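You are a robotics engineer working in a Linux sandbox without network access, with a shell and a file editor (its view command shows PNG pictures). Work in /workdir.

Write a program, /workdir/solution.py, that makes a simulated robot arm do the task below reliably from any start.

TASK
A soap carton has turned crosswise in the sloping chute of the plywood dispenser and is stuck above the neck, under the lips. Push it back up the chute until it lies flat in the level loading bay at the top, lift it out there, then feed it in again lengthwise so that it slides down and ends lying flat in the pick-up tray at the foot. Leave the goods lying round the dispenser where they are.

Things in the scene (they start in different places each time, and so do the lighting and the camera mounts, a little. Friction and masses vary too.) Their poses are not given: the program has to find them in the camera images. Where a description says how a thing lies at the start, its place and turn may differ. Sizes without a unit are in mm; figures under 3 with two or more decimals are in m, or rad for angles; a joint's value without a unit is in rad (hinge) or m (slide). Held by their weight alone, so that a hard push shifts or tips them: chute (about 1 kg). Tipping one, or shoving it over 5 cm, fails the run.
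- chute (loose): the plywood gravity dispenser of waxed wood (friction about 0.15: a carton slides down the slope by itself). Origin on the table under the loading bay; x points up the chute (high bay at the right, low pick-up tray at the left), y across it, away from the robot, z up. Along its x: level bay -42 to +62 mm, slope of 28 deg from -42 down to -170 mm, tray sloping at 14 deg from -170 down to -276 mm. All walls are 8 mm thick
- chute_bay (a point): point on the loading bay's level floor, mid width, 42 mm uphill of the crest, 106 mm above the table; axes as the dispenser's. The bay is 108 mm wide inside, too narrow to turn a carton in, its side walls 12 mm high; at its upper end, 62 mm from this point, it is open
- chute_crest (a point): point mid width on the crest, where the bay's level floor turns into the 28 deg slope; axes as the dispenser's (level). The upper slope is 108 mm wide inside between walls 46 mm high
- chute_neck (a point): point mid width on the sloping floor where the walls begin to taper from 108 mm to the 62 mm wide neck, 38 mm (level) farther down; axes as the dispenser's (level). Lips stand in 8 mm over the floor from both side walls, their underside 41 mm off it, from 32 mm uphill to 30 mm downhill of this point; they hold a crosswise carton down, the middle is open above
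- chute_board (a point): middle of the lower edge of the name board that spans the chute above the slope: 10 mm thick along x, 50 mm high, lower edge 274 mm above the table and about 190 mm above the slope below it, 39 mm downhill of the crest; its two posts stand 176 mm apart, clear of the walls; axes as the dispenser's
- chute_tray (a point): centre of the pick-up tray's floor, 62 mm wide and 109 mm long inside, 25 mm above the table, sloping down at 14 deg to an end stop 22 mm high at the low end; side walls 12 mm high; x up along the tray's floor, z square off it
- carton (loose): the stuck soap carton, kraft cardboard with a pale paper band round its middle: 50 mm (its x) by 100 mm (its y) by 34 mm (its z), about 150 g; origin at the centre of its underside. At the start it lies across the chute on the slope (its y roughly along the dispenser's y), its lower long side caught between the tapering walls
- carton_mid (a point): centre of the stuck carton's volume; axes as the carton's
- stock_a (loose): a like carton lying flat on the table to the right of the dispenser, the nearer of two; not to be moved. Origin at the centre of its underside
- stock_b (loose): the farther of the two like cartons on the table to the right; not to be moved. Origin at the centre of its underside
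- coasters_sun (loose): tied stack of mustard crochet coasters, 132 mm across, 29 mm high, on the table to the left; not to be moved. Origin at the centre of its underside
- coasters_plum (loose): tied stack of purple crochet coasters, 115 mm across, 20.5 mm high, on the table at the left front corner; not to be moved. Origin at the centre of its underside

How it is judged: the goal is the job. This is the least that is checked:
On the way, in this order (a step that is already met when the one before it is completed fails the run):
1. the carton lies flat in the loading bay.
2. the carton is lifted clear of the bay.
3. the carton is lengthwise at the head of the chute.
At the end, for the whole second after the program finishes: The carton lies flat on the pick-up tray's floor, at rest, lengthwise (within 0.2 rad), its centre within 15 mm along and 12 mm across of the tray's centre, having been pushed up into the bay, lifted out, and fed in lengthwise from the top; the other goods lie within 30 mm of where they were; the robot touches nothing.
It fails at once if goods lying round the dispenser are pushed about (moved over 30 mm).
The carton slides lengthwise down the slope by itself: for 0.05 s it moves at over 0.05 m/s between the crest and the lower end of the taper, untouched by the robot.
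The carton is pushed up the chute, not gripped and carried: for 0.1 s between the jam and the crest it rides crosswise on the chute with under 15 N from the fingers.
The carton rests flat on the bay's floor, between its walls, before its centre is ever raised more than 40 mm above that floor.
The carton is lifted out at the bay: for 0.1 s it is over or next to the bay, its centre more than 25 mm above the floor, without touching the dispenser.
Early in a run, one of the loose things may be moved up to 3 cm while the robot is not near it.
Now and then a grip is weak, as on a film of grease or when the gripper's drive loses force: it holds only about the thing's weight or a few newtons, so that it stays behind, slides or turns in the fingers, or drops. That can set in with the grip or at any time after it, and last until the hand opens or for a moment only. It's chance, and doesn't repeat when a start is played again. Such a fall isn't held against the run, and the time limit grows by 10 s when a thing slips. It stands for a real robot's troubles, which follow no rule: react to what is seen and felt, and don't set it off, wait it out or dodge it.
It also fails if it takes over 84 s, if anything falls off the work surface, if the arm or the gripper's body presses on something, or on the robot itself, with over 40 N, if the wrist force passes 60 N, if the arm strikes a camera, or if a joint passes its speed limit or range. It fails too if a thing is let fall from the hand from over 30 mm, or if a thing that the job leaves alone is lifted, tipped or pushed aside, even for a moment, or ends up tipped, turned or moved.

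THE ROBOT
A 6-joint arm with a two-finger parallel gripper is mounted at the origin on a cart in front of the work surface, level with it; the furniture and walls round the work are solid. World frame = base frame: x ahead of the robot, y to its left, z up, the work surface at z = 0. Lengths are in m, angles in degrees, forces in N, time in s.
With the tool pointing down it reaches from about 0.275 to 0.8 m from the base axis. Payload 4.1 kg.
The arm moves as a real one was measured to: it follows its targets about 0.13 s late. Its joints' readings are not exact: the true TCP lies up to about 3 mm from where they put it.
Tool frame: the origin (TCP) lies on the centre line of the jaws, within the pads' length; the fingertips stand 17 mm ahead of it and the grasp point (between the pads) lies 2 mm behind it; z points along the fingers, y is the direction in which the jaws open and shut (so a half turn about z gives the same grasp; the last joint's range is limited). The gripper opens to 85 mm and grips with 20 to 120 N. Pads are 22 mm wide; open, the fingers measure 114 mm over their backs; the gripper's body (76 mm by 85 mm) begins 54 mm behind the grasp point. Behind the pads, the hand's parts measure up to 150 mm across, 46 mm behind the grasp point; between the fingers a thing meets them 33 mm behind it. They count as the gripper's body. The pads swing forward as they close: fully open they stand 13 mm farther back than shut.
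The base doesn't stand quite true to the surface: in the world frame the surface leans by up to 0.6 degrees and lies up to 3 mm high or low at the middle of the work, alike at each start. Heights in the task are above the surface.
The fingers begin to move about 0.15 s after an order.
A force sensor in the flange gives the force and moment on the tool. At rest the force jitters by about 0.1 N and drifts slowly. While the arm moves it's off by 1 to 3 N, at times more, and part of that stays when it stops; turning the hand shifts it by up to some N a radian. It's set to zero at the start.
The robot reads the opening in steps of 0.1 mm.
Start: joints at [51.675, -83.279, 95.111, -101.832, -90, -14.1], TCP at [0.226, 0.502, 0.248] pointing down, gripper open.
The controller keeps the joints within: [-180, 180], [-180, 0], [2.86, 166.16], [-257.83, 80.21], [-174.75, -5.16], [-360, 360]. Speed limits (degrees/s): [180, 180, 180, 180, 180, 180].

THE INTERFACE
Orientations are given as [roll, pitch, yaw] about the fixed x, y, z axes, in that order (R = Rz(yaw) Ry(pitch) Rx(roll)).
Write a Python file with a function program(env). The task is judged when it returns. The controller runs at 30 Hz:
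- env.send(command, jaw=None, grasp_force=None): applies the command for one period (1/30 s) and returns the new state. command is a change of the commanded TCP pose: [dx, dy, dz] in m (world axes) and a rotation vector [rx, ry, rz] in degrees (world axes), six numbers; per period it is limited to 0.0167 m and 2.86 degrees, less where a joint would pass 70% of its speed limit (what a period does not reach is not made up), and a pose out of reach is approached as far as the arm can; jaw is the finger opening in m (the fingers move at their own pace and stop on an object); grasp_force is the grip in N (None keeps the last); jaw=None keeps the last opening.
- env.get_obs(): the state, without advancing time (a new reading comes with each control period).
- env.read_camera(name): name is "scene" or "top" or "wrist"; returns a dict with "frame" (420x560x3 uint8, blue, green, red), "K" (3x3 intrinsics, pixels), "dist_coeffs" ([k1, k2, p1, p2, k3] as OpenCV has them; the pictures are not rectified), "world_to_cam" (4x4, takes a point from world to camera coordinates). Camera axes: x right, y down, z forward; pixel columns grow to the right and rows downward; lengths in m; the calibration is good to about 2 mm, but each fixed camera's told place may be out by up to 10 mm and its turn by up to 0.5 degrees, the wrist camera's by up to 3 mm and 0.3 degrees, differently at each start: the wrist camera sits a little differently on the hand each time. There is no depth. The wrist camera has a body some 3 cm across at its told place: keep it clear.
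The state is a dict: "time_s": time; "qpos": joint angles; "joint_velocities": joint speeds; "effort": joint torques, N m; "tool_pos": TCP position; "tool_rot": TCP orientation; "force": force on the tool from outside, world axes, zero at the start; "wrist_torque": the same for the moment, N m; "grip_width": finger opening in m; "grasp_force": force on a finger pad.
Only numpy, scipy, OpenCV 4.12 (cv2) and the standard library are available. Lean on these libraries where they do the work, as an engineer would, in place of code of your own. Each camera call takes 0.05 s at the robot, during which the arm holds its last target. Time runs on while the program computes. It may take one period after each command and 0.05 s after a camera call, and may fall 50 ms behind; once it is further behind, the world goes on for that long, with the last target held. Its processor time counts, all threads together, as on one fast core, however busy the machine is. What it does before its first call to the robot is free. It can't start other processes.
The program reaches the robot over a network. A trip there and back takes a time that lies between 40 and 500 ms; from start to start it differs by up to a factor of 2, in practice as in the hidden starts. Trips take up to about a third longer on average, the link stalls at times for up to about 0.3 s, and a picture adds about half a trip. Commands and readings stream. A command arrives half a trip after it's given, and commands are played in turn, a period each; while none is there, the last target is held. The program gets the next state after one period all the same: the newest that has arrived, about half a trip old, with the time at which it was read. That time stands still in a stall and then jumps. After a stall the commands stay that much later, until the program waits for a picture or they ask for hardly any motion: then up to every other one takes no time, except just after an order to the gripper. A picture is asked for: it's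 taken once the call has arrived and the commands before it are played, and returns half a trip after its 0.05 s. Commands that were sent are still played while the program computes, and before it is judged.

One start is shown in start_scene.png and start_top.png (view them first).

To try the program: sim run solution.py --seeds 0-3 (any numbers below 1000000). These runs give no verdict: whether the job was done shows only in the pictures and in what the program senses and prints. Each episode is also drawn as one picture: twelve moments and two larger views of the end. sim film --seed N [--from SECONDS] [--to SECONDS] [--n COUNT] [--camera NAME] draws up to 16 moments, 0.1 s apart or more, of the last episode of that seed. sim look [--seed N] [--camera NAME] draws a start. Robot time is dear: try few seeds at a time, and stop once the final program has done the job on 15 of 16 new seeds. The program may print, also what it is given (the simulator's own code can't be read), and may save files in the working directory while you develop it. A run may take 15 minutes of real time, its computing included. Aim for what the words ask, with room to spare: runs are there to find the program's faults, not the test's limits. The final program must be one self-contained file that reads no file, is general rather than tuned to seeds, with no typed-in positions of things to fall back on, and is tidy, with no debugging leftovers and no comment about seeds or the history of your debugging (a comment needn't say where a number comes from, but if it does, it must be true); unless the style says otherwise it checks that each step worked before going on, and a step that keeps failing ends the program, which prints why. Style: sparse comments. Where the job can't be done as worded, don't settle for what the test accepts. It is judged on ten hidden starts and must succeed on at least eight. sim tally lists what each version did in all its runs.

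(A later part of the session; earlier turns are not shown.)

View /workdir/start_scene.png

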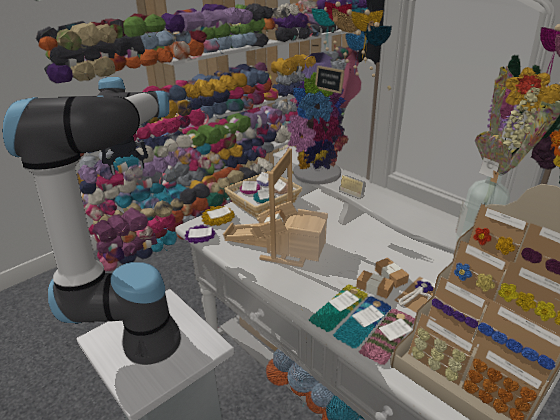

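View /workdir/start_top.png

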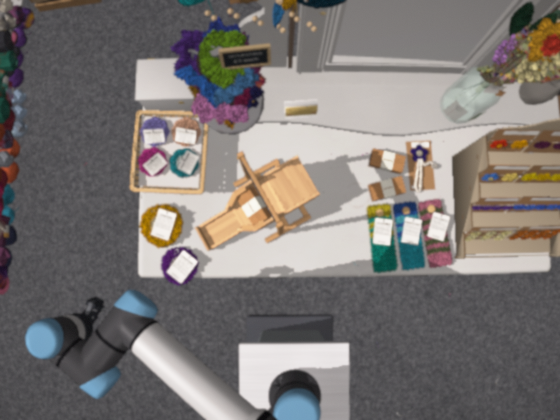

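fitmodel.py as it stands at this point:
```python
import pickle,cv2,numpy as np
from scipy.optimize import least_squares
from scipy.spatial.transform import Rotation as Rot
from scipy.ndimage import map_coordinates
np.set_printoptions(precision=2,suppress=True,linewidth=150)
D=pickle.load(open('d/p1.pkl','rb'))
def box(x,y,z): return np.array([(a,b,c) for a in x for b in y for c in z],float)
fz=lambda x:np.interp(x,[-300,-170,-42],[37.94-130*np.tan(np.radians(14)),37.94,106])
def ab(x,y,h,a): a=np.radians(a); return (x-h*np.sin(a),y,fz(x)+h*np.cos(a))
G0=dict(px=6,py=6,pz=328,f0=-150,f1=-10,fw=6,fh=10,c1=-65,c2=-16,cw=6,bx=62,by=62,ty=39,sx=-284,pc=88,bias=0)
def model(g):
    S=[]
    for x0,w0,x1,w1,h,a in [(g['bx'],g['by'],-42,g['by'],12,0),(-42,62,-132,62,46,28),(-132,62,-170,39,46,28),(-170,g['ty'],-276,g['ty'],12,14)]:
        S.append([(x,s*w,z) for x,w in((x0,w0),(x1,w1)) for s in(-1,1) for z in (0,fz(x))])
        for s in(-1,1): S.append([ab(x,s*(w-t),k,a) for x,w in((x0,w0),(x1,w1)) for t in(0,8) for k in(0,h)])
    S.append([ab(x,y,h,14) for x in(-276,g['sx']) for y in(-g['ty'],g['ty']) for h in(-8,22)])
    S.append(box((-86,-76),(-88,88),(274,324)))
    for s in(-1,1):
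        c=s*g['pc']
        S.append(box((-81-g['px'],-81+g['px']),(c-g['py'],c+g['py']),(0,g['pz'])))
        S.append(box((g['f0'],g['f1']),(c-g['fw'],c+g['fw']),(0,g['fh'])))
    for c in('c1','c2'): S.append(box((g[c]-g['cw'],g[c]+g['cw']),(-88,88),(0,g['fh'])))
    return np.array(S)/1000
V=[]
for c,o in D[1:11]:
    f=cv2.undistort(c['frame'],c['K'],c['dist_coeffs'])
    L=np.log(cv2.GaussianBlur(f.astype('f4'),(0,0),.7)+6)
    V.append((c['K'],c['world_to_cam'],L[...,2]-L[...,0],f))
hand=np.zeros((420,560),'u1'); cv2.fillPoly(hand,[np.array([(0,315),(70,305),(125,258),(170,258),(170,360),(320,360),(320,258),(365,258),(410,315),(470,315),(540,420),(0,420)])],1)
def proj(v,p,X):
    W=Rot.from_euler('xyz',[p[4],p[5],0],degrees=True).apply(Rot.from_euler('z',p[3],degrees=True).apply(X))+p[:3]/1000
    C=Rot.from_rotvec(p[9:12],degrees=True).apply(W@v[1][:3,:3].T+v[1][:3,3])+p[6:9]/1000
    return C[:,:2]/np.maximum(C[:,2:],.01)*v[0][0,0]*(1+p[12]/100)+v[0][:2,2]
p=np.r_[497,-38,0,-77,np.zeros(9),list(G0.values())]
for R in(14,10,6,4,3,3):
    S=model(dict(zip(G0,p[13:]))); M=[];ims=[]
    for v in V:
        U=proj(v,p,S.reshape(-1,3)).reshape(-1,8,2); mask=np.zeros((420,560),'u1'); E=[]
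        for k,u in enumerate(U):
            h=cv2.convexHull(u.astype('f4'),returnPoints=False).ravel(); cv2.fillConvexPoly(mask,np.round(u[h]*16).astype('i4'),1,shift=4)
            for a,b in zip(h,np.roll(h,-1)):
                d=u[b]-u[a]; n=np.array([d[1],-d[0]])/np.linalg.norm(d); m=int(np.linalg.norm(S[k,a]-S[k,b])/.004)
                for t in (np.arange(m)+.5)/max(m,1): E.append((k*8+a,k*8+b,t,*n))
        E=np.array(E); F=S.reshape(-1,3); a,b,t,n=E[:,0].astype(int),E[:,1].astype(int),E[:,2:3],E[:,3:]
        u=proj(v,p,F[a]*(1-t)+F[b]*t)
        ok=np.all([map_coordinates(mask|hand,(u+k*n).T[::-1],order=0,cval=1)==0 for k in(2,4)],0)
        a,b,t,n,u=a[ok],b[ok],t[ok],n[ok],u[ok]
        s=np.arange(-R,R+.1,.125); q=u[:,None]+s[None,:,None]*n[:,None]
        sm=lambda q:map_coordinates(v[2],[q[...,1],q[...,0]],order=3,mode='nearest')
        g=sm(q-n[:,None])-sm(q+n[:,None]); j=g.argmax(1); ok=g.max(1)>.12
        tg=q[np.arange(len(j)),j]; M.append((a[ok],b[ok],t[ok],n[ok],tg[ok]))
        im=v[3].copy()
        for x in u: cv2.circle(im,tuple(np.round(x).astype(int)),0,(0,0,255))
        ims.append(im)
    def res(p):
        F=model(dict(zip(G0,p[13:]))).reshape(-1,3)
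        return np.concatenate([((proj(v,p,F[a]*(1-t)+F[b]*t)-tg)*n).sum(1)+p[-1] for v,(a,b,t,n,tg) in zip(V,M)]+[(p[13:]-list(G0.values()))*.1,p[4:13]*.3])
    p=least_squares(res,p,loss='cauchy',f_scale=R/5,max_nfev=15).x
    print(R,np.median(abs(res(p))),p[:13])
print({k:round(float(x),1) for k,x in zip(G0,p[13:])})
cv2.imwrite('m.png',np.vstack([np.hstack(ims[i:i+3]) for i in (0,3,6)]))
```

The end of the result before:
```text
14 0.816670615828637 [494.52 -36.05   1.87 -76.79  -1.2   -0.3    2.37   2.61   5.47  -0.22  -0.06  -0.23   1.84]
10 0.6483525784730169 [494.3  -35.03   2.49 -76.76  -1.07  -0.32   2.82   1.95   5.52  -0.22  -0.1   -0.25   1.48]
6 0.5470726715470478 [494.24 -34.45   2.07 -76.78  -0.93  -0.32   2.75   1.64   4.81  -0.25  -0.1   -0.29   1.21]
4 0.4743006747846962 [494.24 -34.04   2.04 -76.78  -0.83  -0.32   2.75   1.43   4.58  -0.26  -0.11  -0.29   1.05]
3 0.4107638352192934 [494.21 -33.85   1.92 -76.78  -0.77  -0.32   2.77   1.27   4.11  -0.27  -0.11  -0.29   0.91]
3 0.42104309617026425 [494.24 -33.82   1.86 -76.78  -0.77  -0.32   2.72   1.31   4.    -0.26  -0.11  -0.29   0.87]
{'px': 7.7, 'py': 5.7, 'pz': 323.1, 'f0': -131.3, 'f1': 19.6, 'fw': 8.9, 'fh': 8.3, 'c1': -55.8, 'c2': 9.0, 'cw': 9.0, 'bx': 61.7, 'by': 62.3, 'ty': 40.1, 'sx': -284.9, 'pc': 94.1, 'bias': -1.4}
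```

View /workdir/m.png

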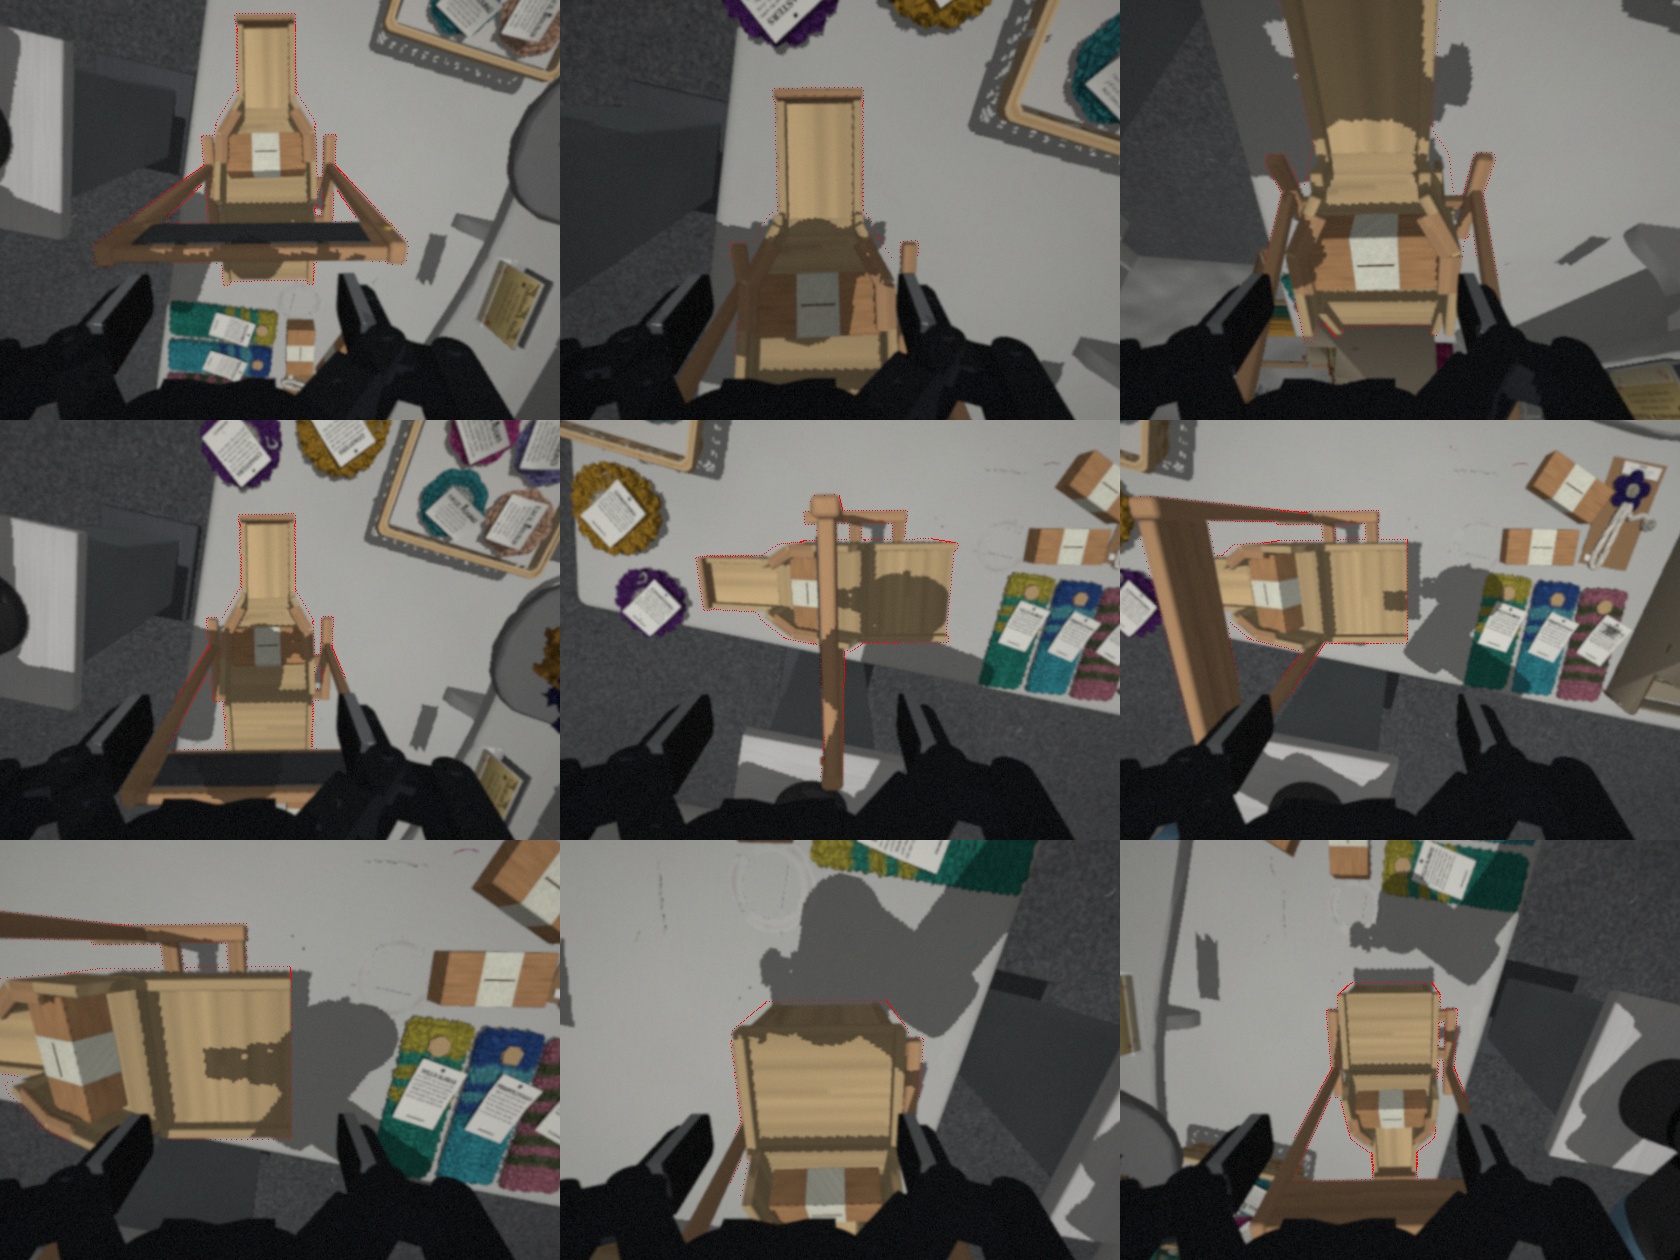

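```bash
cd /workdir; python3 - <<'E'
s=open('fitmodel.py').read()
a=s.index('G0=');b=s.index('    S.append([ab(x,y,h,14)')
s=s[:a]+'''G0=dict(px=8,py=6,pz=324,f0=-131,f1=20,fw=8,fh=8,c1=-56,c2=9,cw=8,bx=62,by=62,ty=39,sx=-284,pc=94,b0=58,b1=55,b2=39,b3=36,bbx=62,t0=-132,t1=-170,h1=46,h2=46,bias=0)
def model(g):
    S=[]
    for x0,w0,x1,w1,h,a,b in [(g['bx'],g['by'],-42,g['by'],12,0,g['b0']),(-42,62,g['t0'],62,g['h1'],28,g['b1']),(g['t0'],62,g['t1'],39,g['h2'],28,g['b2']),(-170,g['ty'],-276,g['ty'],12,14,g['b3'])]:
        S.append([(x,s*b,z) for x in (x0 if a else g['bbx'],x1) for s in(-1,1) for z in (0,fz(x))])
        for s in(-1,1): S.append([ab(x,s*(w-t),k,a) for x,w in((x0,w0),(x1,w1)) for t in(0,8) for k in(-8,h)])
        S.append([ab(x,s*w,k,a) for x,w in((x0,w0),(x1,w1)) for s in(-1,1) for k in(-8,0)])
'''+s[b:]
s=s.replace("V.append((c['K'],c['world_to_cam'],L[...,2]-L[...,0],f))","E=np.exp(L);V.append((c['K'],c['world_to_cam'],(E[...,2]-1.04*E[...,0])/80,f))").replace("(1+p[12]/100)","1")
s=s.replace("np.hstack(ims[i:i+3]) for i in (0,3,6)","np.hstack([cv2.resize(ims[j][40:380,x:x+400],None,fx=2,fy=2) for j,x in i]) for i in (((1,60),(2,60)),((6,0),(7,60)))")
open('fitmodel.py','w').write(s)
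E
python3 fitmodel.py
```

View /workdir/m.png

```text
14 0.4125662844148238 [494.36 -33.21   0.59 -76.76  -0.53  -0.32   2.66   2.19   0.34  -0.13  -0.11  -0.29   0.  ]
10 0.34093272966355237 [494.22 -32.7    1.01 -76.7   -0.49  -0.31   2.93   2.06   0.89  -0.12  -0.12  -0.27   0.  ]
6 0.32165696847951575 [494.2  -32.77   1.06 -76.72  -0.5   -0.29   2.84   2.07   0.79  -0.13  -0.11  -0.27   0.  ]
4 0.30818680354522293 [494.25 -32.76   0.99 -76.7   -0.5   -0.3    2.81   2.06   0.66  -0.14  -0.11  -0.26  -0.  ]
3 0.311417385460108 [494.28 -32.78   0.96 -76.7   -0.51  -0.3    2.78   2.02   0.57  -0.15  -0.11  -0.26  -0.  ]
3 0.30361392011918276 [494.28 -32.77   0.97 -76.7   -0.51  -0.3    2.77   2.01   0.59  -0.15  -0.11  -0.26   0.  ]
{'px': 7.1, 'py': 5.4, 'pz': 322.0, 'f0': -129.1, 'f1': 19.2, 'fw': 7.8, 'fh': 9.8, 'c1': -55.1, 'c2': 9.9, 'cw': 7.7, 'bx': 61.8, 'by': 62.0, 'ty': 39.0, 'sx': -282.9, 'pc': 93.9, 'b0': 55.8, 'b1': 57.2, 'b2': 43.0, 'b3': 36.8, 'bbx': 61.5, 't0': -118.5, 't1': -158.8, 'h1': 45.4, 'h2': 45.4, 'bias': -0.5}
```

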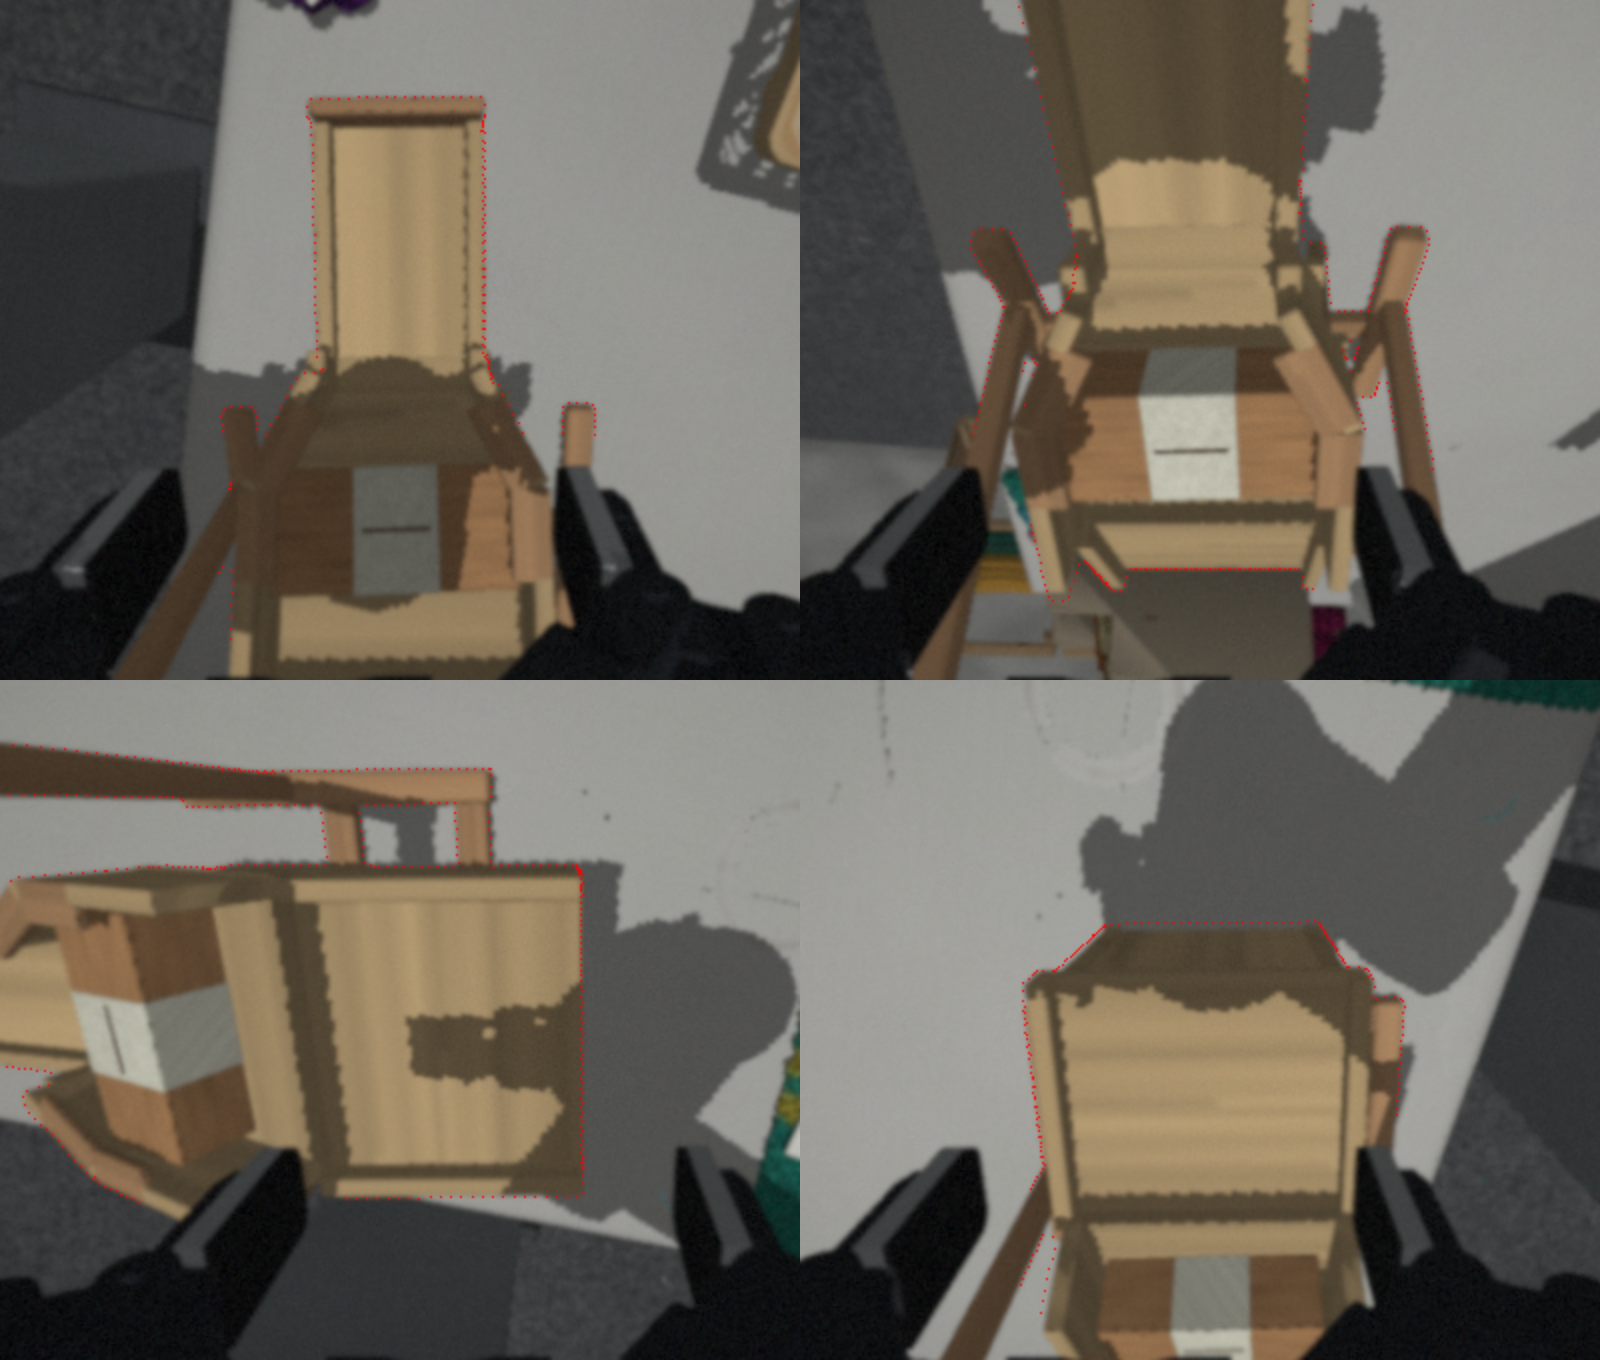

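```bash
cd /workdir; cat > solution.py <<'E'
"""Clear the jammed dispenser: push the carton up, lift and turn it, feed it in lengthwise.

After every step the wrist camera locates dispenser and carton anew, and the next step
follows from where the carton lies. Lengths are in m and angles in degrees.
"""
from collections import Counter
from itertools import product

import cv2
import numpy as np
from scipy.ndimage import map_coordinates, uniform_filter1d
from scipy.optimize import least_squares
from scipy.spatial.transform import Rotation

RATE = 30
MAX_TRIES = 4

BAY_X, BAY_END_X, BAY_Z, BAY_HALF_WIDTH = 0.010, 0.062, 0.106, 0.054
CREST_X, BOARD_X, FOOT_X, TRAY_X, STOP_X = -0.042, -0.081, -0.170, -0.223, -0.276
SLOPE, TRAY_SLOPE = 28.0, 14.0
OVER_BOARD_Z = 0.385

# The carton's frame here has x along its length, with the origin on its underside.
HALF_LENGTH, HALF_WIDTH, HEIGHT, HALF_BAND = 0.050, 0.025, 0.034, 0.017

TIP = 0.017
JAW_OPEN, JAW_CLEAR, JAW_PUSH = 0.085, 0.076, 0.012
GRIP_FORCE = 25.0
LIFT = 0.040
FLIP = Rotation.from_euler("x", 180, degrees=True)


class StepFailed(Exception):
    pass


# ---------------------------------------------------------------- geometry

def euler(axes, angles):
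    return Rotation.from_euler(axes, angles, degrees=True)


def pose(position, rotation):
    matrix = np.zeros(np.shape(position)[:-1] + (4, 4))
    matrix[..., :3, :3] = rotation.as_matrix()
    matrix[..., :3, 3] = position
    matrix[..., 3, 3] = 1
    return matrix


def transform(matrix, points):
    moved = np.atleast_2d(points) @ np.swapaxes(matrix[..., :3, :3], -1, -2)
    moved = moved + matrix[..., None, :3, 3]
    return moved[0] if np.ndim(points) == 1 else moved


def heading(matrix):
    return np.degrees(np.arctan2(matrix[1, 0], matrix[0, 0]))


def grid(*axes):
    return np.stack(np.meshgrid(*axes, indexing="ij"), -1).reshape(-1, len(axes))


def floor_height(x):
    on_slope = np.clip(x, FOOT_X, CREST_X) - CREST_X
    on_tray = np.minimum(x, FOOT_X) - FOOT_X
    return BAY_Z + on_slope * np.tan(np.radians(SLOPE)) + on_tray * np.tan(np.radians(TRAY_SLOPE))


def floor_slope(x):
    return np.select([x < FOOT_X, x < CREST_X], [TRAY_SLOPE, SLOPE], 0.0)


def off_floor(x, y, height, slope):
    """The point that stands square off the chute's floor at (x, y)."""
    angle = np.radians(slope)
    return np.array([x - height * np.sin(angle), y, floor_height(x) + height * np.cos(angle)])


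def chute_solids():
    """The dispenser as convex solids, each given by its corners."""
    solids = []
    sections = [  # (x, outer half width) at both ends, wall height, slope, base half width
        (((BAY_END_X, 0.062), (CREST_X, 0.062)), 0.012, 0, 0.056),
        (((CREST_X, 0.062), (-0.120, 0.062)), 0.046, SLOPE, 0.056),
        (((-0.120, 0.062), (-0.158, 0.039)), 0.046, SLOPE, 0.043),
        (((-0.158, 0.039), (FOOT_X, 0.039)), 0.030, SLOPE, 0.036),
        (((FOOT_X, 0.039), (STOP_X, 0.039)), 0.012, TRAY_SLOPE, 0.036),
    ]
    for ends, wall, slope, base in sections:
        corners = list(product(ends, (-1, 1)))
        solids.append([(x, s * base, z) for (x, _), s in corners for z in (0, floor_height(x))])
        solids.append([off_floor(x, s * w, h, slope) for (x, w), s in corners for h in (-0.008, 0)])
        for s in (-1, 1):
            solids.append([off_floor(x, s * (w - t), h, slope)
                           for (x, w), t, h in product(ends, (0, 0.008), (-0.008, wall))])
    end_stop = grid((STOP_X, STOP_X - 0.007), (-0.039, 0.039), (-0.008, 0.022))
    solids.append([off_floor(*corner, TRAY_SLOPE) for corner in end_stop])
    solids.append(grid((BOARD_X - 0.005, BOARD_X + 0.005), (-0.088, 0.088), (0.274, 0.324)))
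    for s in (-1, 1):
        solids.append(grid((BOARD_X - 0.007, BOARD_X + 0.007), (s * 0.088, s * 0.099), (0, 0.324)))
        solids.append(grid((-0.129, 0.019), (s * 0.086, s * 0.101), (0, 0.010)))
    for x in (-0.055, 0.010):
        solids.append(grid((x - 0.007, x + 0.007), (-0.088, 0.088), (0, 0.010)))
    return np.array(solids)


def kraft_faces(eye):
    """The carton's bare cardboard faces that are turned towards a point in its frame."""
    faces = []
    across, up = (-HALF_WIDTH, HALF_WIDTH), (0, HEIGHT)
    for s in (-1, 1):
        along = (s * HALF_BAND, s * HALF_LENGTH)
        faces.append(grid(along, across, [HEIGHT]))
        if abs(eye[1]) > HALF_WIDTH:
            faces.append(grid(along, [np.sign(eye[1]) * HALF_WIDTH], up))
        if s * eye[0] > HALF_LENGTH:
            faces.append(grid([s * HALF_LENGTH], across, up))
    return faces


CHUTE_SOLIDS = chute_solids()
CARTON_TOP = grid((-HALF_LENGTH, HALF_LENGTH), (-HALF_WIDTH, HALF_WIDTH), [HEIGHT])


class Carton:
    """How the carton lies in the dispenser's frame; a turn of 0 is lengthwise."""

    def __init__(self, matrix):
        self.matrix = matrix
        self.x, self.y, z = matrix[:3, 3]
        self.centre = transform(matrix, [0, 0, HEIGHT / 2])
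        on_floor = euler("y", floor_slope(self.x)).as_matrix() @ matrix[:3, :3]
        # This range of the turn keeps the wrist camera away from the name board.
        self.turn = (heading(on_floor) + 65) % 180 - 65
        self.tilt = np.degrees(np.arccos(min(on_floor[2, 2], 1)))
        self.flat = self.tilt < 6 and abs(z - floor_height(self.x)) < 0.008
        self.half_span = abs(on_floor[0, :2]) @ (HALF_LENGTH, HALF_WIDTH)

    def __str__(self):
        return (f"x {self.x * 1000:.0f} mm, y {self.y * 1000:.0f} mm, "
                f"turn {self.turn:.0f} deg, tilt {self.tilt:.0f} deg")


# ---------------------------------------------------------------- vision

class View:
    """A rectified picture, with colour ratios that shadows leave unchanged."""

    def __init__(self, shot, jaw=None):
        self.K, self.world_to_cam = shot["K"], shot["world_to_cam"]
        frame = cv2.undistort(shot["frame"], self.K, shot["dist_coeffs"])
        colour = cv2.GaussianBlur(frame.astype(np.float32), (0, 0), 0.8) + 6
        self.hidden = np.zeros(frame.shape[:2], np.uint8)
        if jaw is not None:
            self.hide_hand(jaw)
        seen = colour[::4, ::4][self.hidden[::4, ::4] == 0]
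        blue, green, red = cv2.split(colour / np.median(seen / seen[:, 1:2], axis=0))
        self.warmth = np.clip(np.log(red / blue), 0, 0.5)
        self.redness = np.log(red / green)
        self.linear_warmth = (red - blue) / np.median(seen)

    def hide_hand(self, jaw):
        gap = 3.4 * jaw - 0.05
        half = np.array([(gap, 0.47), (gap, 0.15), (gap + 0.15, 0.15), (gap + 0.30, 0.31),
                         (0.80, 0.33), (0.95, 0.70)])
        rays = np.vstack([half, half[::-1] * (-1, 1)]) - (0.125, 0)
        cv2.fillPoly(self.hidden, [(rays * self.K[0, 0] + self.K[:2, 2]).astype(np.int32)], 1)

    def project(self, matrix, points):
        local = transform(self.world_to_cam @ matrix, points)
        return local[..., :2] / np.maximum(local[..., 2:], 0.01) * self.K[0, 0] + self.K[:2, 2]

    def outline(self, matrix, solids, spacing):
        """Model points on the visible silhouette, and their outward normals in the picture."""
        covered = self.hidden.copy()
        points, normals = [], []
        for solid in solids:
            pixels = self.project(matrix, solid)
            hull = cv2.convexHull(pixels.astype(np.float32), returnPoints=False).ravel()
            cv2.fillConvexPoly(covered, np.round(pixels[hull] * 16).astype(np.int32), 1, shift=4)
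            for a, b in zip(hull, np.roll(hull, -1)):
                count = int(np.linalg.norm(solid[b] - solid[a]) / spacing) + 1
                du, dv = pixels[b] - pixels[a]
                points.append(solid[a] + np.outer((np.arange(count) + 0.5) / count, solid[b] - solid[a]))
                normals += [np.array([dv, -du]) / (np.hypot(du, dv) + 1e-9)] * count
        points, normals = np.vstack(points), np.array(normals)
        pixels = self.project(matrix, points)
        free = np.all([sample(1 - covered, pixels + k * normals) for k in (2, 4)], axis=0)
        free &= sample(1 - self.hidden, pixels - 2 * normals) > 0
        return points[free], normals[free]

    def refine(self, matrix, solids, passes, spread):
        """Fit a silhouette to the picture's edges; return the pose and the share that matches.

        passes lists (channel, search range in pixels); spread is how far the pose is
        expected to be out, along and about its own axes.
        """
        def adjusted(q):
            return matrix @ pose(q[:3] * spread[:3], euler("xyz", q[3:] * spread[3:]))

        def misses(q):
            return np.sum((self.project(adjusted(q), points) - edges) * normals, axis=1)[strong]

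        def residuals(q):
            scale = reach / 2
            return np.r_[np.arctan(misses(q) / scale) * scale * 8 / np.sqrt(strong.sum()), q]

        q = np.zeros(6)
        for channel, reach in passes:
            points, normals = self.outline(adjusted(q), solids, 0.004)
            steps = np.arange(-reach, reach + 0.1, 0.25)
            lines = self.project(adjusted(q), points) + steps[:, None, None] * normals
            drop = sample(channel, lines - 1.25 * normals, 1) - sample(channel, lines + 1.25 * normals, 1)
            edges = lines[drop.argmax(axis=0), np.arange(len(points))]
            strong = drop.max(axis=0) > 0.04
            if strong.sum() < 15:
                return matrix, 0.0
            q = least_squares(residuals, q, max_nfev=8).x
        return adjusted(q), np.sum(abs(misses(q)) < 2) / len(points)


def sample(image, pixels, order=0):
    return map_coordinates(image, [pixels[..., 1], pixels[..., 0]], order=order)


def search_chute(view, guess, shifts, turns, blur):
    """The upright pose near a guess whose silhouette best parts wood from table."""
    warmth = cv2.GaussianBlur(view.warmth, (0, 0), blur / 2)
    offsets = grid(shifts, shifts, [0]) + (*guess[:2, 3], 0)
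    best, best_score = guess, -np.inf
    for turn in turns:
        rotation = euler("z", heading(guess) + turn)
        points, normals = view.outline(pose(guess[:3, 3], rotation), CHUTE_SOLIDS, 0.02)
        if len(points) == 0:
            continue
        poses = pose(offsets, rotation)
        pixels = view.project(poses, points)
        scores = (sample(warmth, pixels - blur * normals) - sample(warmth, pixels + blur * normals)).mean(axis=1)
        if scores.max() > best_score:
            best, best_score = poses[scores.argmax()], scores.max()
    return best


def fit_chute(view, guess):
    upright = pose([*guess[:2, 3], 0], euler("z", heading(guess)))
    passes = [(view.warmth, 10), (view.warmth, 5), (view.linear_warmth, 3)]
    return view.refine(upright, CHUTE_SOLIDS, passes, (0.02, 0.02, 0.003, 0.2, 0.2, 5))


def survey_chute(view):
    """Find the dispenser anywhere in reach, with its bay to the robot's right."""
    middle_of_reach = pose([0.54, 0, 0], euler("z", -90))
    rough = search_chute(view, middle_of_reach, np.arange(-0.26, 0.261, 0.013), range(-66, 67, 6), 4)
    return fit_chute(view, rough)


def track_chute(view, guess):
    found = fit_chute(view, guess)
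    if found[1] > 0.8:
        return found
    rough = search_chute(view, guess, np.arange(-0.055, 0.056, 0.005), range(-18, 19, 3), 6)
    return max(found, fit_chute(view, rough), key=lambda result: result[1])


def fit_carton(view, guess, reach, spread):
    eye = np.linalg.inv(view.world_to_cam @ guess)[:3, 3]
    passes = [(view.redness, r) for r in (reach, reach / 2, 3)]
    return view.refine(guess, kraft_faces(eye), passes, spread)


def find_carton(view, chute):
    """Search the chute's floor for a pale band between two cardboard ends."""
    x, y, turn = grid(np.arange(-0.235, 0.06, 0.005), np.arange(-0.03, 0.031, 0.005), np.arange(0, 180, 7.5)).T
    poses = chute @ pose(np.c_[x, y, floor_height(x)], euler("zy", np.c_[turn, -floor_slope(x)]))
    kraft = np.clip((view.redness - 0.17) / 0.08, 0, 1) * (1 - view.hidden)
    paper = np.clip((0.35 - view.warmth) / 0.15, 0, 1) * (1 - view.hidden)

    def share(image, along):
        return sample(image, view.project(poses, grid(along, (-0.021, 0, 0.021), [HEIGHT]))).mean(axis=1)

    scores = share(paper, (-0.012, 0.012)) * share(kraft, (0.022, 0.044)) * share(kraft, (-0.022, -0.044))
    if scores.max() < 0.3:
        return None
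    found, match = fit_carton(view, poses[scores.argmax()], 10, (0.01, 0.01, 0.002, 4, 4, 10))
    return Carton(np.linalg.inv(chute) @ found) if match > 0.5 else None


# ---------------------------------------------------------------- motion

class Arm:
    """Moves through targets [x, y, z, roll, pitch, yaw], the angles counted from tool down."""

    def __init__(self, env):
        self.env = env
        self.state = env.get_obs()
        self.target = self.measured()

    def measured(self):
        rotation = euler("xyz", self.state["tool_rot"]) * FLIP
        return np.r_[self.state["tool_pos"], rotation.as_euler("xyz", degrees=True)]

    def tool(self):
        return pose(self.target[:3], euler("xyz", self.target[3:]))

    def step(self, target):
        turn = euler("xyz", target[3:]) * euler("xyz", self.target[3:]).inv()
        self.state = self.env.send(np.r_[target[:3] - self.target[:3], turn.as_rotvec(degrees=True)])
        self.target = target
        return self.state["force"]

    def hold(self, seconds):
        """Stand still; return the mean force."""
        return np.mean([self.step(self.target) for _ in range(round(seconds * RATE))], axis=0)

    def settle(self):
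        deadline = self.state["time_s"] + 2.0
        while self.state["time_s"] < deadline:
            error = abs(self.measured() - self.target)
            if error[:3].max() < 0.0004 and error[3:].max() < 0.1:
                return True
            self.step(self.target)
        self.target = self.measured()
        return error[:3].max() < 0.003 and error[3:].max() < 1

    def move(self, targets, speed=0.25, guard=25.0):
        """Follow a path; back off and return False if the force changes by more than guard."""
        knots = np.vstack([self.target, *targets])
        legs = np.diff(knots, axis=0)
        durations = np.maximum(np.linalg.norm(legs[:, :3], axis=1) / speed,
                               np.linalg.norm(legs[:, 3:], axis=1) / 65)
        times = np.r_[0, np.cumsum(durations + 1e-6)]
        ticks = np.arange(-4, times[-1] * RATE + 5) / RATE
        path = np.column_stack([np.interp(ticks, times, column) for column in knots.T])
        path = uniform_filter1d(path, 9, axis=0, mode="nearest")
        rest = self.hold(0.1)
        forces = [rest]
        for index, target in enumerate(path):
            forces.append(self.step(target))
            if np.linalg.norm(forces[-2:] - rest, axis=1).min() > guard:
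                self.back_off(path[:index + 1])
                return False
        return self.settle()

    def back_off(self, sent):
        """Unwind the commands that the arm had not yet followed when it met something."""
        reached = np.linalg.norm((sent - self.measured()) / (1, 1, 1, 500, 500, 500), axis=1).argmin()
        for target in sent[max(reached - 2, 0):][::-1]:
            self.step(target)
        self.settle()

    def order_jaw(self, width):
        self.state = self.env.send(np.zeros(6), jaw=width, grasp_force=GRIP_FORCE)

    def set_jaw(self, width):
        """Move the fingers and wait until they stand still; return the opening."""
        self.order_jaw(width)
        still_until, opening = self.state["time_s"] + 1.0, self.state["grip_width"]
        while self.state["time_s"] < still_until and abs(opening - width) > 0.0015:
            self.step(self.target)
            if abs(self.state["grip_width"] - opening) > 0.0005:
                still_until, opening = self.state["time_s"] + 0.35, self.state["grip_width"]
        return opening

    def view(self):
        return View(self.env.read_camera("wrist"), self.state["grip_width"])


# ---------------------------------------------------------------- the job

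class Job:
    def __init__(self, env):
        self.arm = Arm(env)
        for _ in range(MAX_TRIES):
            self.chute, match = survey_chute(View(env.read_camera("top")))
            if match > 0.6:
                return
        raise StepFailed("the top camera does not show the dispenser")

    def at(self, point, turn, lean=0.0):
        """An arm target in the dispenser's frame: turn 0 has the camera uphill, lean > 0 the wrist."""
        rotation = euler("zyz", [turn, lean, heading(self.chute)])
        return np.r_[transform(self.chute, point), rotation.as_euler("xyz", degrees=True)]

    def hand_position(self):
        return transform(np.linalg.inv(self.chute), self.arm.target[:3])

    def go(self, *targets, speed=0.25):
        if not self.arm.move(targets, speed):
            raise StepFailed("the arm was stopped on a path that should be free")

    def travel(self, point, turn, lean=0.0):
        """Move in the open, over the name board if the goal lies on its other side."""
        goal = self.at(point, turn, lean)
        via = []
        if (self.hand_position()[0] > BOARD_X) != (point[0] > BOARD_X):
            via = [np.r_[end[:2], OVER_BOARD_Z, 0, 0, end[5]] for end in (self.arm.target, goal)]
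        self.go(*via, goal)

    def look(self, point, turn, lean=0.0):
        """Locate the dispenser anew from a viewpoint; return the carton, or None if unseen."""
        self.arm.order_jaw(JAW_OPEN)
        for _ in range(MAX_TRIES):
            self.travel(point, turn, lean)
            self.arm.set_jaw(JAW_OPEN)
            view = self.arm.view()
            chute, match = track_chute(view, self.chute)
            if match > 0.6:
                self.chute = chute
                if np.linalg.norm(self.hand_position() - point) < 0.02:
                    return find_carton(view, chute)
        raise StepFailed("the wrist camera cannot locate the dispenser")

    def look_at_foot(self):
        return self.look((-0.20, 0, 0.28), 180)

    def look_at_neck(self):
        return self.look((-0.19, 0, 0.17), 180, -20)

    def look_across_bay(self):
        return self.look((0.015, -0.02, 0.22), 90)

    def look_along_bay(self):
        return self.look((0.010, 0, 0.22), 0)

    def locate(self, *looks):
        for look in looks:
            carton = look()
            if carton is not None:
                return carton
        raise StepFailed("the carton is not to be seen in the dispenser")

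    def pusher(self, tip, lean):
        """The target that puts the fingertips at a point, the wrist leaning downhill."""
        return self.at(tip + euler("y", -lean).apply([0, 0, TIP]), 180, -lean)

    def push_up(self, carton):
        carton = self.look_at_neck() or carton
        start_x = carton.x - (carton.half_span + 0.022) * np.cos(np.radians(SLOPE))
        above = self.pusher(off_floor(start_x, 0, 0.075, SLOPE), 40)
        self.arm.order_jaw(JAW_PUSH)
        self.go(above)
        self.arm.set_jaw(JAW_PUSH)
        if not self.arm.move([self.pusher(off_floor(start_x, 0, 0.019, SLOPE), 40)], 0.04, guard=6):
            self.go(above)
            return self.locate(self.look_at_foot)

        # The hand leans far back, to pass under the name board.
        crest = off_floor(CREST_X, 0, 0.019, SLOPE)
        end = np.array([BAY_X - carton.half_span - 0.007, 0, BAY_Z + 0.016])
        self.arm.move([self.pusher(crest, 50), self.pusher(end, 50)], 0.04, guard=9)
        x, _, z = self.hand_position()
        self.go(self.at((-0.20, 0, z + (x + 0.20) / np.tan(np.radians(50)) + 0.005), 180, -50), speed=0.2)
        if x < BOARD_X:
            self.travel((-0.22, 0, 0.20), 180, -30)
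            return self.locate(self.look_at_foot, self.look_across_bay)
        return self.locate(self.look_across_bay, self.look_at_foot)

    def holding(self):
        return abs(self.arm.state["grip_width"] - 2 * HALF_WIDTH) < 0.006

    def seat(self, expected):
        """The carton's pose in the hand as the camera sees it, or None if it is not there."""
        tool = self.arm.tool()
        found, match = fit_carton(self.arm.view(), tool @ expected, 20, (0.01, 0.005, 0.01, 1, 10, 2))
        return np.linalg.inv(tool) @ found if match > 0.5 and self.holding() else None

    def has_slipped(self, seat):
        now = self.seat(seat)
        return now is None or abs(transform(now, CARTON_TOP) - transform(seat, CARTON_TOP)).max() > 0.005

    def lift_and_turn(self, carton):
        x, y, z = carton.centre
        finger_reach = abs(y) + abs(carton.matrix[1, :2]) @ (0.011, 0.042)
        height = 0.024 if finger_reach < BAY_HALF_WIDTH else 0.030
        grasp = np.array([x, y, z - HEIGHT / 2 + height])
        # Close to the crest the wrist has to lean away from the name board.
        lean = np.degrees(max(-0.012 - x, 0) / 0.15)
        self.arm.order_jaw(JAW_CLEAR)
        self.travel(grasp + euler("y", lean).apply([0, 0, 0.045]), carton.turn, lean)
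        if self.arm.move([self.at(grasp, carton.turn, lean)], 0.04, guard=7):
            self.arm.set_jaw(0.0)
            gripped = self.chute @ pose(grasp - (0, 0, height), euler("z", carton.turn))
            seat = self.seat(np.linalg.inv(self.arm.tool()) @ gripped)
            if seat is not None:
                self.carry(gripped, seat, careful=not carton.flat)
        self.let_go()
        return self.locate(self.look_along_bay, self.look_across_bay, self.look_at_foot)

    def carry(self, gripped, seat, careful):
        """Lift the carton out and lay it lengthwise; put it back if it slips on the way up."""
        up = np.array([0, 0, LIFT, 0, 0, 0])
        tool = self.chute @ pose([BAY_X - 0.005, 0, BAY_Z], Rotation.identity())
        tool = tool @ np.linalg.inv(gripped) @ self.arm.tool()
        down = self.arm.target
        self.go(down + up, speed=0.06)
        slipped = self.has_slipped(seat)
        if not slipped:
            down = np.r_[tool[:3, 3], Rotation.from_matrix(tool[:3, :3]).as_euler("xyz", degrees=True)]
            self.go(down + up, speed=0.06)
            slipped = self.has_slipped(seat)
        if slipped:
            print("the carton slipped in the fingers" if self.holding() else "the carton slipped out")
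        if not self.holding():
            return
        if slipped or careful or self.arm.move([down + up / 5], 0.025, guard=5):
            self.arm.move([down], 0.01, guard=4)

    def let_go(self):
        if self.arm.state["grip_width"] > HALF_WIDTH:
            self.arm.set_jaw(JAW_CLEAR)
        self.go(self.arm.target + (0, 0, 0.045, 0, 0, 0), speed=0.12)

    def feed(self, carton):
        start_x = carton.x + HALF_LENGTH + 0.025
        # The push ends with the carton's centre well past the crest, where it tips and slides.
        end_x = CREST_X + HALF_LENGTH - 0.008
        z = BAY_Z + TIP + 0.010
        self.arm.order_jaw(2 * JAW_PUSH)
        self.travel((start_x, carton.y, z + 0.04), 0)
        self.arm.set_jaw(2 * JAW_PUSH)
        if self.arm.move([self.at((start_x, carton.y, z), 0)], 0.05, guard=6):
            self.arm.move([self.at((end_x, carton.y, z), 0)], 0.035, guard=7)
            self.arm.hold(0.3)
        self.go(self.arm.target + (0, 0, 0.06, 0, 0, 0))
        return self.locate(self.look_at_foot, self.look_across_bay)

    def next_step(self, carton):
        if carton.x < FOOT_X:
            if carton.flat and abs(carton.x - TRAY_X) < 0.013 and abs(carton.turn) < 10:
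                return None
            raise StepFailed(f"the carton has not settled in the tray: {carton}")
        if carton.x < CREST_X:
            return self.push_up
        if carton.flat and abs(carton.turn) < 5 and abs(carton.y) < 0.007:
            return self.feed
        return self.lift_and_turn

    def run(self):
        tries = Counter()
        carton = self.locate(self.look_at_foot, self.look_at_neck)
        while step := self.next_step(carton):
            tries[step] += 1
            if tries[step] > MAX_TRIES:
                raise StepFailed(f"{step.__name__} keeps failing; the carton is at {carton}")
            print(f"{step.__name__}: carton at {carton}")
            carton = step(carton)
        print(f"done: the carton lies in the tray at {carton}")


def program(env):
    cv2.setNumThreads(1)
    try:
        Job(env).run()
    except StepFailed as reason:
        print(f"stopped: {reason}")
E
cat > off.py <<'E'
import pickle,time,sys
from solution import *
np.set_printoptions(precision=1,suppress=True)
D=pickle.load(open('d/p1.pkl','rb'))
t=time.process_time();ch,m=survey_chute(View(D[0][0]));print(ch[:3,3]*1000,heading(ch),m,time.process_time()-t)
for c,o in D[1:10]:
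    t=time.process_time();v=View(c,.085);g=ch.copy();g[:2,3]+=(.02,-.025)
    c2,m=track_chute(v,g);t1=time.process_time();k=find_carton(v,c2)
    print(c2[:3,3]*1000,round(heading(c2),2),round(m,2),k,round(t1-t,2),round(time.process_time()-t1,2))
for i in range(1,7):
    c=dict(D[0][0]);c['frame']=cv2.imread(f'pics/look_{i}.png');ch,m=survey_chute(View(c));print(ch[:3,3]*1000,heading(ch),m)
E
OMP_NUM_THREADS=1 OPENBLAS_NUM_THREADS=1 python3 off.py
```

```text
[498.2 -33.5   0.6] -77.4512285195743 0.9590958019375673 0.689338405
[496.5 -35.6  -1.1] -76.48 0.98 x -104 mm, y -0 mm, turn 91 deg, tilt 5 deg 0.2 0.06
[497.2 -35.3  -0.4] -76.59 0.97 x -103 mm, y 1 mm, turn 91 deg, tilt 2 deg 0.14 0.05
[496.8 -34.3   2.8] -76.58 0.92 x -110 mm, y -0 mm, turn 91 deg, tilt 10 deg 0.17 0.05
[497.  -35.6  -0.4] -76.51 1.0 x -105 mm, y 1 mm, turn 92 deg, tilt 3 deg 0.16 0.05
[491.3 -34.7  -1.6] -76.33 0.96 None 0.17 0.05
[490.6 -34.6  -0.1] -76.53 0.96 x -103 mm, y 1 mm, turn 91 deg, tilt 4 deg 0.19 0.05
[491.4 -34.6  -0.3] -76.54 0.97 x -103 mm, y -0 mm, turn 91 deg, tilt 3 deg 0.17 0.05
[490.4 -26.9   0.7] -76.92 0.91 None 0.13 0.04
[490.9 -27.2  -0.4] -76.63 0.98 x -100 mm, y -0 mm, turn 91 deg, tilt 4 deg 0.2 0.05
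[498.2 -33.5   0.6] -77.46109651565914 0.9602150537634409
[619.9 -32.9   0.4] -54.83656331685498 0.9560185185185185
[593.8 -45.1  -1.8] -73.51722448009684 0.9646522234891676
[571.7 -17.2  -1.8] -63.25419555621552 0.9328193832599119
[502.7 -35.7   0.2] -73.97644961528577 0.9518779342723005
[588.  -76.1  -3. ] -69.80847301030697 0.9155920281359906
```

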